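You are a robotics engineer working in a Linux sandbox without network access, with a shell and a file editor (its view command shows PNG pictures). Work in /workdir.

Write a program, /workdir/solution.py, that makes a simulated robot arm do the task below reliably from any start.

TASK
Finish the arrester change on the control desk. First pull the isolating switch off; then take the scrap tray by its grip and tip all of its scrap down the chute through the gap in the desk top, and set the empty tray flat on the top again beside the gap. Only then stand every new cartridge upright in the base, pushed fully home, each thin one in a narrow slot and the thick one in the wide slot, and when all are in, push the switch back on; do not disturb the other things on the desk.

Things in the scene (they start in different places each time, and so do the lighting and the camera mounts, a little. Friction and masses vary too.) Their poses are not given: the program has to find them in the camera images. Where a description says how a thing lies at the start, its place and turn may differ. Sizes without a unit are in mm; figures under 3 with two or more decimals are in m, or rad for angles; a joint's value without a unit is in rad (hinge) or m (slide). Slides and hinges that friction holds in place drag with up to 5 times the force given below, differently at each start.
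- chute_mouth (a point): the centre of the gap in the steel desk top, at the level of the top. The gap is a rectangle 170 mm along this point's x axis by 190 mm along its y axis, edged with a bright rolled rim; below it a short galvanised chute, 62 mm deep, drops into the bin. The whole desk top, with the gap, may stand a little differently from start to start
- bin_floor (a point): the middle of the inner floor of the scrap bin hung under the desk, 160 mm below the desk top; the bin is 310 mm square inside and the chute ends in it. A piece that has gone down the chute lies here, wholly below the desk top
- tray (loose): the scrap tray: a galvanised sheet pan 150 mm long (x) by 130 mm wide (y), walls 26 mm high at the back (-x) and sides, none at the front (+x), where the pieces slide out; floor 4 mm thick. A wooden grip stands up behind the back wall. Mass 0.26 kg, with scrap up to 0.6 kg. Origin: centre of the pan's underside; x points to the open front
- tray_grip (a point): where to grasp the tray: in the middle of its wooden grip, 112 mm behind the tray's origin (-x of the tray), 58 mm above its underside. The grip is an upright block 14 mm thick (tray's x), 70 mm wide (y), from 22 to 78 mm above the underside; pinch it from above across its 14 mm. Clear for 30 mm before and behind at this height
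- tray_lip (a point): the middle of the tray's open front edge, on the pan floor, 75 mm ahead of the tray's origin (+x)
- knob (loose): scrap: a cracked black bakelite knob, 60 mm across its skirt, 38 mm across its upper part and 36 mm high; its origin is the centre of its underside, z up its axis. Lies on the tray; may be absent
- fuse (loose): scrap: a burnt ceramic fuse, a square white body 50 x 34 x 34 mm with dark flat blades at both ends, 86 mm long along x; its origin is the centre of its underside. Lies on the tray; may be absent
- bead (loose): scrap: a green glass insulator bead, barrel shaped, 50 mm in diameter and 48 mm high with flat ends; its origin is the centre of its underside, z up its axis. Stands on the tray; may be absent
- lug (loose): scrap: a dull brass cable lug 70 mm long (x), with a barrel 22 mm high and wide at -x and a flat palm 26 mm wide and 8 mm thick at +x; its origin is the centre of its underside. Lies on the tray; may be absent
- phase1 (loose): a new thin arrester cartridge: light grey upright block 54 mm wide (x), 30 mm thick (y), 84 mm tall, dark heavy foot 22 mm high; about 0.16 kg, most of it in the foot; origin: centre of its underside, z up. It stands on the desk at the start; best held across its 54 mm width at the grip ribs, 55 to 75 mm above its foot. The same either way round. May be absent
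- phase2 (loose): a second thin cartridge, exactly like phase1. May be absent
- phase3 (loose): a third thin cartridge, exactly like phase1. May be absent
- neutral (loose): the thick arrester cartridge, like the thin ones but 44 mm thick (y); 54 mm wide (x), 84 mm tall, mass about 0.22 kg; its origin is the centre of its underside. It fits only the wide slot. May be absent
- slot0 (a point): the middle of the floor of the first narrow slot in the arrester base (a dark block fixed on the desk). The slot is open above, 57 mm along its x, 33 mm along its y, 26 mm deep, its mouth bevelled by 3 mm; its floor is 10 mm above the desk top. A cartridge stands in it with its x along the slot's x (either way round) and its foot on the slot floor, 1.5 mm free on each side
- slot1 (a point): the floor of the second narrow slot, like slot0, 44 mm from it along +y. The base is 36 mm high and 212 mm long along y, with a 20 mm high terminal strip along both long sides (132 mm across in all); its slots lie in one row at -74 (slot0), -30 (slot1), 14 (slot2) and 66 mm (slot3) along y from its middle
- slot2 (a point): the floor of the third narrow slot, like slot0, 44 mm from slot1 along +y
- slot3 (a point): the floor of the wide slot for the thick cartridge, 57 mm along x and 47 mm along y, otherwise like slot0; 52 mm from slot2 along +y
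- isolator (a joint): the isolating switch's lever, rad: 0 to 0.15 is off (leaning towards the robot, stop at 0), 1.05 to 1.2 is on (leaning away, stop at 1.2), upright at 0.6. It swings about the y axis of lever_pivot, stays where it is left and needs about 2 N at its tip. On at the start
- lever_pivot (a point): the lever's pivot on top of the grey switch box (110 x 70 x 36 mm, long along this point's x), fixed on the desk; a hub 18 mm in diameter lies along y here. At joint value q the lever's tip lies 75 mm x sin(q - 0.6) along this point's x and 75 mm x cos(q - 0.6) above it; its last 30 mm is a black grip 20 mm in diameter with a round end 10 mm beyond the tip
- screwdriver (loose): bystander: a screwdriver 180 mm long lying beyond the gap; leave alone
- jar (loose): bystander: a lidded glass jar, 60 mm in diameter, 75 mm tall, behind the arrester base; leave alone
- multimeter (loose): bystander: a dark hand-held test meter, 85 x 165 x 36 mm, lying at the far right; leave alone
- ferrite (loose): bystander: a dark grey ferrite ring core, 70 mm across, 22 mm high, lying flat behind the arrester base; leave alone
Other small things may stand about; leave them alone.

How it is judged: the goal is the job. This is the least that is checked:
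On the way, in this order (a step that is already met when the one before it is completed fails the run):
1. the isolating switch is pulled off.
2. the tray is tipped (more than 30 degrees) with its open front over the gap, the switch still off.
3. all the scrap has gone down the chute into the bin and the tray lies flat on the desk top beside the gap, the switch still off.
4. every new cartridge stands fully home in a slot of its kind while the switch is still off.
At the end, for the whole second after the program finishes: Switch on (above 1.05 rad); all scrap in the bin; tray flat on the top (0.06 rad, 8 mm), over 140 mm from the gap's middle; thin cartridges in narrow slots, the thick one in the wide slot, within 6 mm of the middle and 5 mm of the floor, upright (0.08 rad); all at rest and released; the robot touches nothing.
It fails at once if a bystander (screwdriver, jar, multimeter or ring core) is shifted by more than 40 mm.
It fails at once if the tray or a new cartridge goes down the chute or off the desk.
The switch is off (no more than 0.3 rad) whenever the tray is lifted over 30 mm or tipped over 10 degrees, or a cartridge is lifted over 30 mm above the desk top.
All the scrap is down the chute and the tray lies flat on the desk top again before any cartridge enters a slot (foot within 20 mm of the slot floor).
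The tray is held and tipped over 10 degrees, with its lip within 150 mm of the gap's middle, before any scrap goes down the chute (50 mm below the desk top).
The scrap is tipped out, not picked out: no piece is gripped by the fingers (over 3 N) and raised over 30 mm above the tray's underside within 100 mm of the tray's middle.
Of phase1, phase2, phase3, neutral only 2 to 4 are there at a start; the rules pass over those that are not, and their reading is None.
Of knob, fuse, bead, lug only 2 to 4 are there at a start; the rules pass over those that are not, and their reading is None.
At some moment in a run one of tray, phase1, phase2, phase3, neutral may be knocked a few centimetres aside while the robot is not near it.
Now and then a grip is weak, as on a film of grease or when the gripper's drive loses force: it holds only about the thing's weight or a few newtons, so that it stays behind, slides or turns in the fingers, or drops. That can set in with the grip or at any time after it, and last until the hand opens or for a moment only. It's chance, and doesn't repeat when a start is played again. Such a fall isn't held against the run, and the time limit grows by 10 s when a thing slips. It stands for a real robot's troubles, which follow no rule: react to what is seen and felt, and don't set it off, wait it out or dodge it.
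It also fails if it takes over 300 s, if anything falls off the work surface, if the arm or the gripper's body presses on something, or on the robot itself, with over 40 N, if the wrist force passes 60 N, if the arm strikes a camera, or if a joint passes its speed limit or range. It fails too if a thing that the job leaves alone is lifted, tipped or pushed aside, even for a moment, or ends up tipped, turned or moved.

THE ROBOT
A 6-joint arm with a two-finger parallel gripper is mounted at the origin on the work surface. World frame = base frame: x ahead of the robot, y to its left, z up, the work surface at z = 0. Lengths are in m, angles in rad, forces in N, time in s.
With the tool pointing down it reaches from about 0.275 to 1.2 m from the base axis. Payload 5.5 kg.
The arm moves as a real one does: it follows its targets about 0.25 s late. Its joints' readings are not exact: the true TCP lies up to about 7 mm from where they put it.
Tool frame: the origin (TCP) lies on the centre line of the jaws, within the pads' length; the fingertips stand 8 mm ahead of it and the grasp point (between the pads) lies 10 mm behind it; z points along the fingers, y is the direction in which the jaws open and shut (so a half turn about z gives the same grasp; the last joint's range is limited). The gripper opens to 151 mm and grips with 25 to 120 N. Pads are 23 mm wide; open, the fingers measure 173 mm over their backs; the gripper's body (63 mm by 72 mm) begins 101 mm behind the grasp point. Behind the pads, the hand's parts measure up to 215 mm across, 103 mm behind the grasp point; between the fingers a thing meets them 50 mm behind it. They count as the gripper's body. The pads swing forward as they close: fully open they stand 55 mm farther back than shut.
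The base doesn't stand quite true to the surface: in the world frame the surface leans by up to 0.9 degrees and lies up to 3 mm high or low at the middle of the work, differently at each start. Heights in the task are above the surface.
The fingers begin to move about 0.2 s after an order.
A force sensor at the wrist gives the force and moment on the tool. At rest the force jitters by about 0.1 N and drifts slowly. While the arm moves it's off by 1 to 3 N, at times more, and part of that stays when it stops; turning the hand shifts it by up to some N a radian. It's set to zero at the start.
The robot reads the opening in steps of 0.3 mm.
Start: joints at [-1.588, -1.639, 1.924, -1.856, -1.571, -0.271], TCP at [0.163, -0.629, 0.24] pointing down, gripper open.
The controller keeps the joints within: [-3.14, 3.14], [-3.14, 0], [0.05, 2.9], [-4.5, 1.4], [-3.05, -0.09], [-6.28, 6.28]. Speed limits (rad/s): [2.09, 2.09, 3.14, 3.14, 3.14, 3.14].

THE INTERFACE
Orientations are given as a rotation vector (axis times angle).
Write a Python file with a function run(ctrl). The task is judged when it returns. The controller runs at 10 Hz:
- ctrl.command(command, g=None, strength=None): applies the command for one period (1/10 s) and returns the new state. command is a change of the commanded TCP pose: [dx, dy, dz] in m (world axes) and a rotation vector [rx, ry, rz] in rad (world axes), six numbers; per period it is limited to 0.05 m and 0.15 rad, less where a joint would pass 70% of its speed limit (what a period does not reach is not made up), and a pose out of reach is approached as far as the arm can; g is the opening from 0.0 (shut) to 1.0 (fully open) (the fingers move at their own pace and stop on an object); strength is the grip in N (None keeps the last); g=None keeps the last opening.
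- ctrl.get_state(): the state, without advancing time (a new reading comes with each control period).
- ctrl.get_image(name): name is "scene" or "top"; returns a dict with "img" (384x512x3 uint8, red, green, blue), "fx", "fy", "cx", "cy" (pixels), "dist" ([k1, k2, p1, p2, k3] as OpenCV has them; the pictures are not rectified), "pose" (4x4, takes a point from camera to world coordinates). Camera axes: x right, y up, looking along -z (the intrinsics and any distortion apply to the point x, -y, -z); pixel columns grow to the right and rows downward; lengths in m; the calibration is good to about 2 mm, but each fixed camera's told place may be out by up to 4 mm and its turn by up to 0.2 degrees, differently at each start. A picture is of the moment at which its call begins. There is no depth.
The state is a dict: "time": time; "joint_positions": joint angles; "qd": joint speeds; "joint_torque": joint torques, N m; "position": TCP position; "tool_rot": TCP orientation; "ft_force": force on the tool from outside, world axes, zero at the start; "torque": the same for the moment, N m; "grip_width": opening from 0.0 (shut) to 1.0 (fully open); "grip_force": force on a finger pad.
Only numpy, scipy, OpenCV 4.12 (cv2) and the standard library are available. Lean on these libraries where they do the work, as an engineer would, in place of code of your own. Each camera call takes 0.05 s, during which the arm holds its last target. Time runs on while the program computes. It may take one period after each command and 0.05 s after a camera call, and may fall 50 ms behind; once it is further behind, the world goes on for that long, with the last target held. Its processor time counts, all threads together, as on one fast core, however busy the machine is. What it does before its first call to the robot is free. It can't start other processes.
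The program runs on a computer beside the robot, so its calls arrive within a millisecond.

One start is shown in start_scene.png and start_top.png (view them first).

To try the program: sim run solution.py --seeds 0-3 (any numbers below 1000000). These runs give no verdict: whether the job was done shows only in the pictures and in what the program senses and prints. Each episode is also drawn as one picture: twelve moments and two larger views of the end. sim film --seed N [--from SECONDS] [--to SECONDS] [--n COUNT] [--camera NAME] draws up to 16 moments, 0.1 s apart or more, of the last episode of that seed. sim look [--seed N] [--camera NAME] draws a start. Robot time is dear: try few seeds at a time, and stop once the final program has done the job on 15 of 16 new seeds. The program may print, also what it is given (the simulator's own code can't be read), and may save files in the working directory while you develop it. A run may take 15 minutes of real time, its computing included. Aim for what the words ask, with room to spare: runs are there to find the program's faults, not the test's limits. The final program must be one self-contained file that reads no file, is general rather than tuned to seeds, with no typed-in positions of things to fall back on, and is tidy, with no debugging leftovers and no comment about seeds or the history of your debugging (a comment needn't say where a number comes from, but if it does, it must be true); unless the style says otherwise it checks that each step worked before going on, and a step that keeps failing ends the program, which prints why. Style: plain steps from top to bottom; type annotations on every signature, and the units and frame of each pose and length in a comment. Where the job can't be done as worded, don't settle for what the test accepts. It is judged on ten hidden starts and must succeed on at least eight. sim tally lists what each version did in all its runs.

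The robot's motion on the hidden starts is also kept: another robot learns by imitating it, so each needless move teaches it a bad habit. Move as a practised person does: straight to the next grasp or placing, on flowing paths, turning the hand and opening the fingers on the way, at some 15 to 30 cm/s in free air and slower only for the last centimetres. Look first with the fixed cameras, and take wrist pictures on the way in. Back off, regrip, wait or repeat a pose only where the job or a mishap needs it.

```bash
cd /workdir; ls -la; sim --help; nproc; python3 -c "import cv2,scipy,numpy;print(cv2.__version__,scipy.__version__,numpy.__version__)"
```

View /workdir/start_scene.png

View /workdir/start_top.png

```text
total 520
drwxr-xr-x  3 agent agent   4096 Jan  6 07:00 .
drwxr-xr-x 23 root  root    4096 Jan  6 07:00 ..
drwxr-xr-x  2 agent agent   4096 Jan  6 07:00 pics
-rw-r--r--  1 agent agent 258097 Jan  1  1970 start_scene.png
-rw-r--r--  1 agent agent 255130 Jan  1  1970 start_top.png
usage: sim [-h] {run,look,film,tally} ...

positional arguments:
  {run,look,film,tally}

options:
  -h, --help            show this help message and exit
4
4.12.0 1.16.1 2.3.5
```

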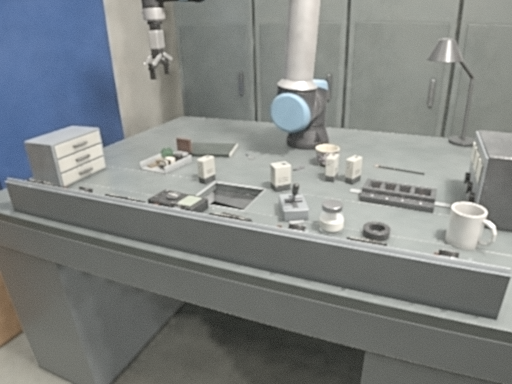

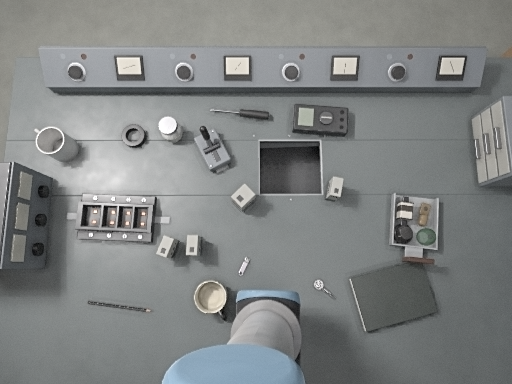

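```bash
cd /workdir; for c in run look film tally; do sim $c --help; done; ls pics; sim tally; python3 -c "
import cv2
for n in ['top','scene']:
    i=cv2.imread(f'start_{n}.png'); cv2.imwrite(f'/tmp/{n}.png',cv2.resize(i,None,fx=3.5,fy=3.5,interpolation=cv2.INTER_CUBIC))
"; python3 -c "import matplotlib; print(1)"; pip list 2>/dev/null
```

View /tmp/top.png

View /tmp/scene.png

```text
usage: sim run [-h] [--seeds SEEDS] [--film] program

positional arguments:
  program

options:
  -h, --help     show this help message and exit
  --seeds SEEDS
  --film
usage: sim look [-h] [--seed SEED] [--camera CAMERA]

options:
  -h, --help       show this help message and exit
  --seed SEED
  --camera CAMERA
usage: sim film [-h] [--seed SEED] [--from START] [--to STOP] [--n N]
                [--camera CAMERA]

options:
  -h, --help       show this help message and exit
  --seed SEED
  --from START
  --to STOP
  --n N
  --camera CAMERA
usage: sim tally [-h] [program]

positional arguments:
  program

options:
  -h, --help  show this help message and exit
no runs yet
Traceback (most recent call last):
  File "<string>", line 1, in <module>
    import matplotlib; print(1)
    ^^^^^^^^^^^^^^^^^
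ModuleNotFoundError: No module named 'matplotlib'
```

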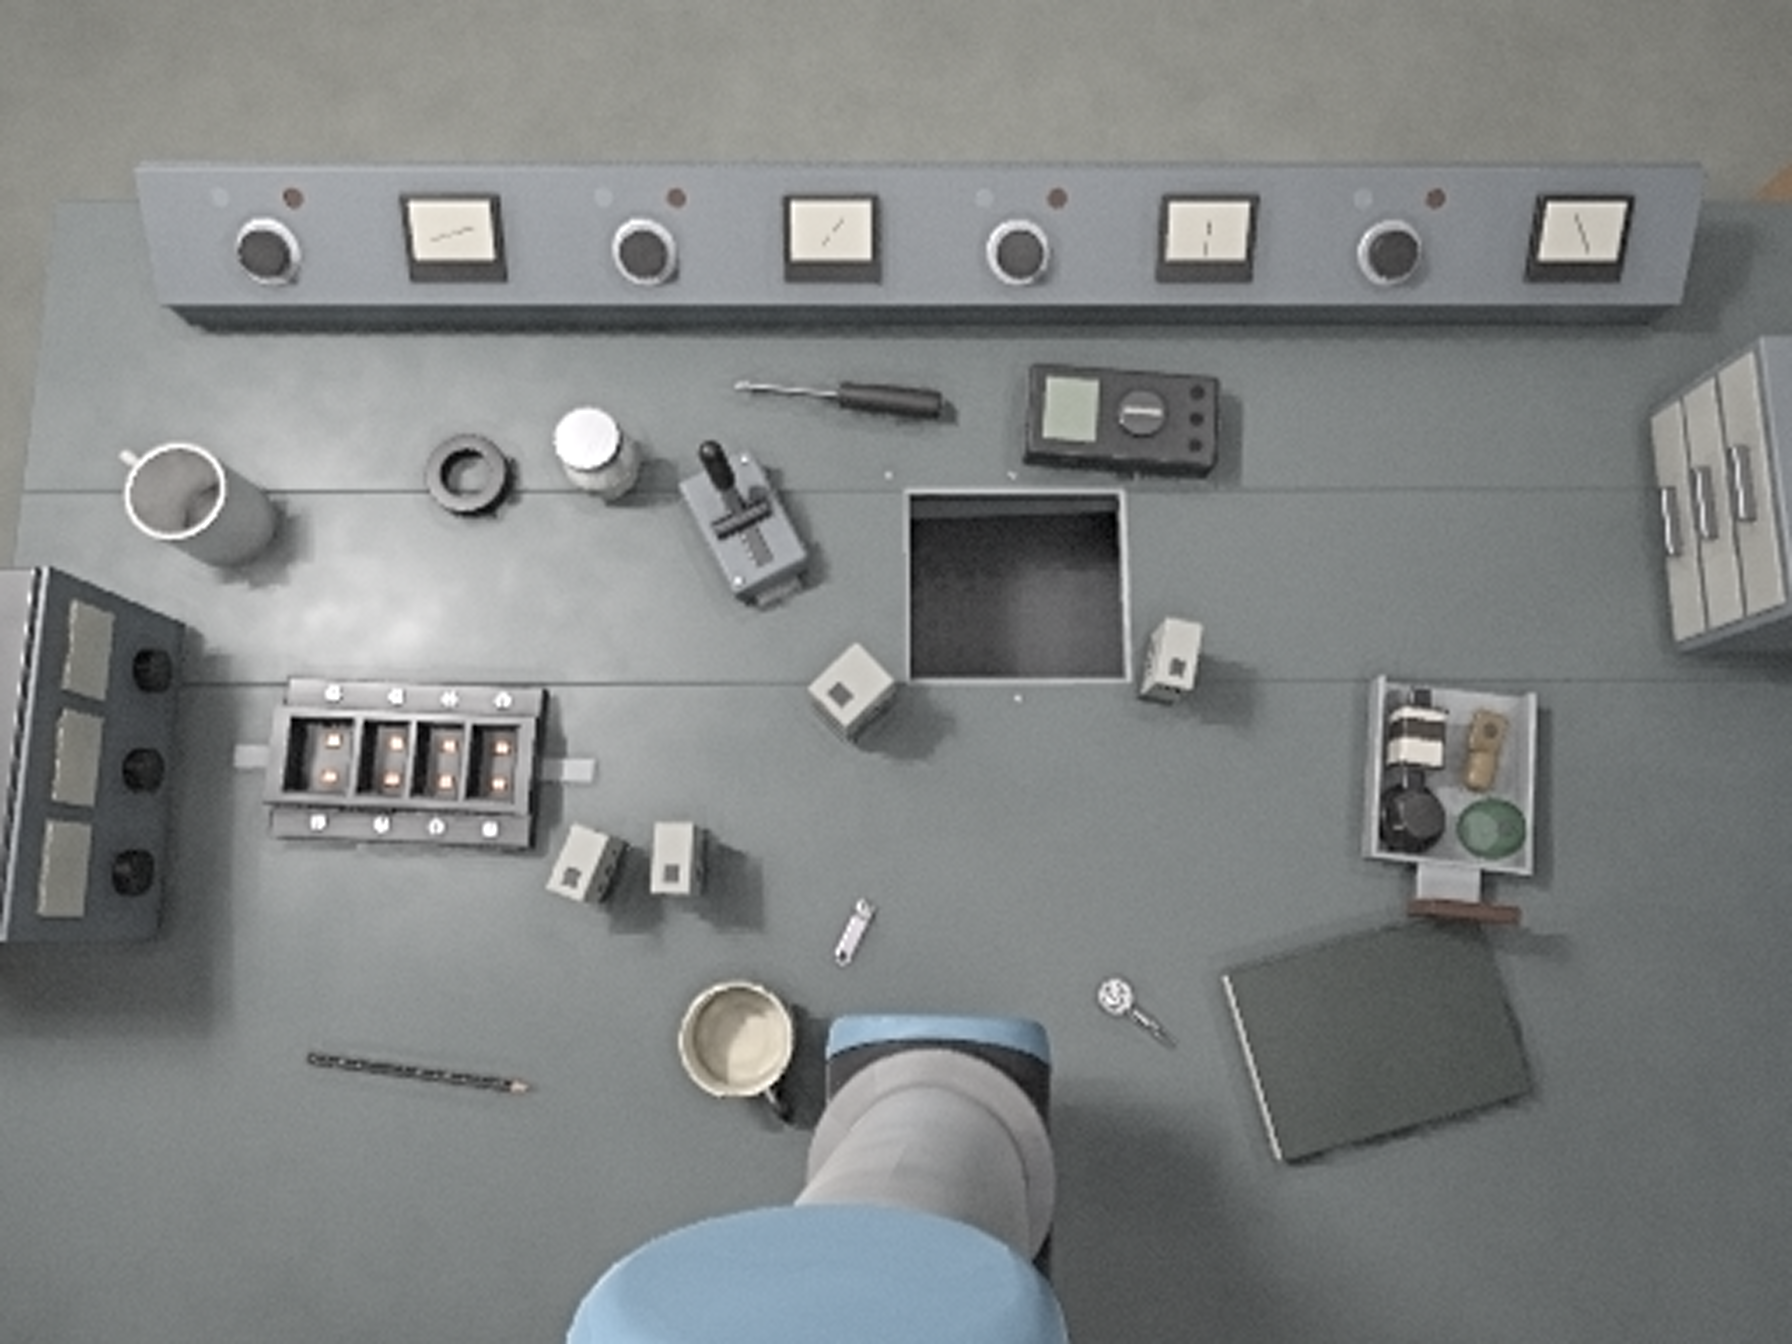

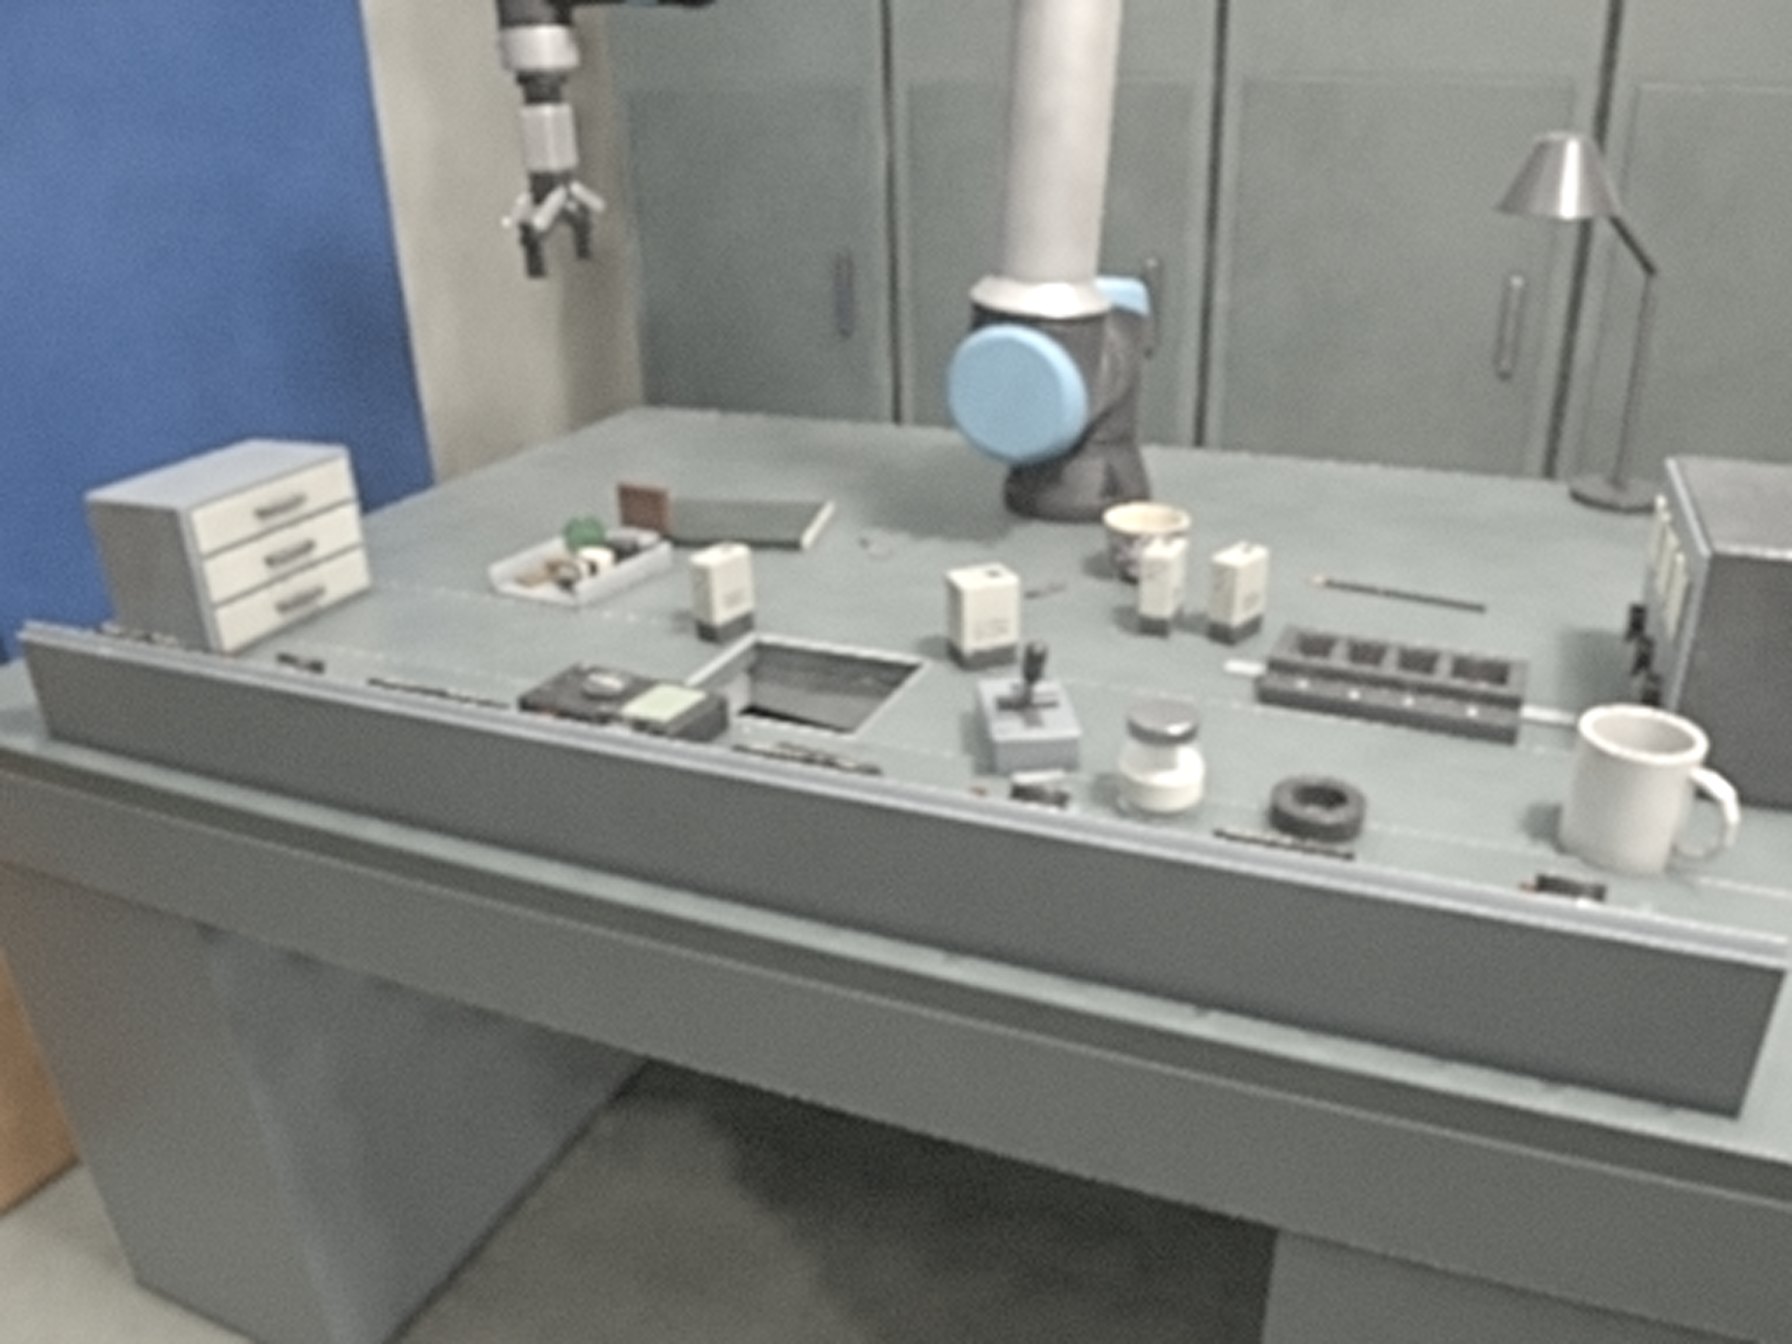

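```bash
cd /workdir; mkdir -p dev data; cat > dev/grab.py <<'E'
import pickle, time, os
def run(ctrl):
    d={n:ctrl.get_image(n) for n in ('top','scene')}
    d['state']=ctrl.get_state()
    d['top2']=ctrl.get_image('top')
    k=len(os.listdir('/workdir/data'))
    pickle.dump(d,open(f'/workdir/data/s{time.time():.3f}.pkl','wb'))
    for n in ('top','scene'): print({k:v for k,v in d[n].items() if k!='img'})
    print(d['state'])
E
time sim run dev/grab.py --seeds 0-1; time sim look --seed 2; time sim look --seed 3 --camera top; ls -la pics data
```

```text
seed 0: ran (1.45 s)
  peaks (forces smoothed over 0.04 s; joint_speed as a share of its limit): {'wrist_N': 0.03, 'joint_speed': 0.0}
  printed:
    {'fx': 387.20076830029603, 'fy': 387.20076830029603, 'cx': 259.43256543938054, 'cy': 191.3179268750803, 'dist': array([6.22171427e-05, 0.00000000e+00, 0.00000000e+00, 0.00000000e+00,
           0.00000000e+00]), 'pose': array([[-0.023166  ,  0.97533974, -0.2194897 ,  0.30503838],
           [-0.99967719, -0.02489079, -0.00509573,  0.00849896],
           [-0.01043334,  0.2193008 ,  0.97560151,  1.10120177],
           [ 0.        ,  0.        ,  0.        ,  1.        ]])}
    {'fx': 385.2301069557233, 'fy': 385.2301069557233, 'cx': 264.1030610056329, 'cy': 199.49910631744737, 'dist': array([-0.08900816,  0.        ,  0.        ,  0.        ,  0.        ]), 'pose': array([[-0.37310204, -0.40719095,  0.83366084,  1.59188123],
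           [ 0.92767588, -0.17783988,  0.32831454,  0.44341598],
           [ 0.01457144,  0.89586188,  0.44409365,  0.53784405],
           [ 0.        ,  0.        ,  0.        ,  1.        ]])}
    {'time': 0.1, 'joint_positions': array([-1.58800602, -1.63869052,  1.92419657, -1.85629799, -1.57080565,
           -0.27100049]), 'qd': array([ 0.00071121, -0.00067042,  0.00027315,  0.00018118,  0.00058534,
            0.00161524]), 'joint_torque': array([-3.00787205e-01, -4.00453355e+01, -4.71975281e+01, -4.52323249e+00,
           -4.99221070e-03,  1.20304341e-02]), 'position': array([ 0.16319274, -0.62919813,  0.24000698]), 'tool_rot': array([ 2.48471330e+00, -1.92244409e+00, -1.58605685e-05]), 'ft_force': array([-0.00432058, -0.05121026,  0.04977999]), 'torque': array([-0.00010197,  0.00181481, -0.00394792]), 'grip_force': 0.0, 'grip_width': 0.9990716180371354}
seed 1: ran (1.45 s)
  peaks (forces smoothed over 0.04 s; joint_speed as a share of its limit): {'wrist_N': 0.02, 'joint_speed': 0.0}
  printed:
    {'fx': 387.20076830029603, 'fy': 387.20076830029603, 'cx': 259.43256543938054, 'cy': 191.3179268750803, 'dist': array([6.22171427e-05, 0.00000000e+00, 0.00000000e+00, 0.00000000e+00,
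           0.00000000e+00]), 'pose': array([[-0.03919025,  0.97581486, -0.21505692,  0.3036722 ],
           [-0.99920598, -0.03981717,  0.00141798,  0.02843394],
           [-0.00717927,  0.21494173,  0.97660049,  1.1242248 ],
           [ 0.        ,  0.        ,  0.        ,  1.        ]])}
    {'fx': 385.2301069557233, 'fy': 385.2301069557233, 'cx': 264.1030610056329, 'cy': 199.49910631744737, 'dist': array([-0.08900816,  0.        ,  0.        ,  0.        ,  0.        ]), 'pose': array([[-0.34888585, -0.38387785,  0.85493653,  1.59972801],
           [ 0.93709796, -0.15382893,  0.31334338,  0.42629596],
           [ 0.01122839,  0.91048035,  0.41339988,  0.48200327],
           [ 0.        ,  0.        ,  0.        ,  1.        ]])}
    {'time': 0.1, 'joint_positions': array([-1.58799351, -1.63868984,  1.92422004, -1.85630852, -1.57079413,
           -0.27102207]), 'qd': array([-0.00016239, -0.00026137,  0.0003992 ,  0.00069282, -0.00064069,
            0.00017105]), 'joint_torque': array([ 5.55229495e-01, -4.08057197e+01, -4.70527102e+01, -4.48959186e+00,
            6.44750833e-02,  1.72663057e-02]), 'position': array([ 0.16320528, -0.62918737,  0.23999215]), 'tool_rot': array([-2.48473523e+00,  1.92239337e+00,  1.41534001e-05]), 'ft_force': array([ 0.11568494, -0.0165965 ,  0.04477999]), 'torque': array([ 0.00500066,  0.0064396 , -0.00314989]), 'grip_force': 0.0, 'grip_width': 0.9990716180371354}
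2 run
picture: /workdir/pics/look_1.png
picture: /workdir/pics/look_2.png
data:
total 3472
drwxr-xr-x 2 agent agent    4096 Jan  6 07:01 .
drwxr-xr-x 5 agent agent    4096 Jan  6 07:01 ..
-rw-r--r-- 1 agent agent 1771275 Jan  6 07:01 s1799218883.262.pkl
-rw-r--r-- 1 agent agent 1771275 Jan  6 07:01 s1799218883.271.pkl

pics:
total 524
drwxr-xr-x 2 agent agent   4096 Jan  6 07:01 .
drwxr-xr-x 5 agent agent   4096 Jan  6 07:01 ..
-rw-r--r-- 1 agent agent 263438 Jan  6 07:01 look_1.png
-rw-r--r-- 1 agent agent 258354 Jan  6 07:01 look_2.png

real	0m4.367s
user	0m0.030s
sys	0m0.003s

real	0m2.147s
user	0m0.032s
sys	0m0.004s

real	0m2.295s
user	0m0.024s
sys	0m0.008s
```

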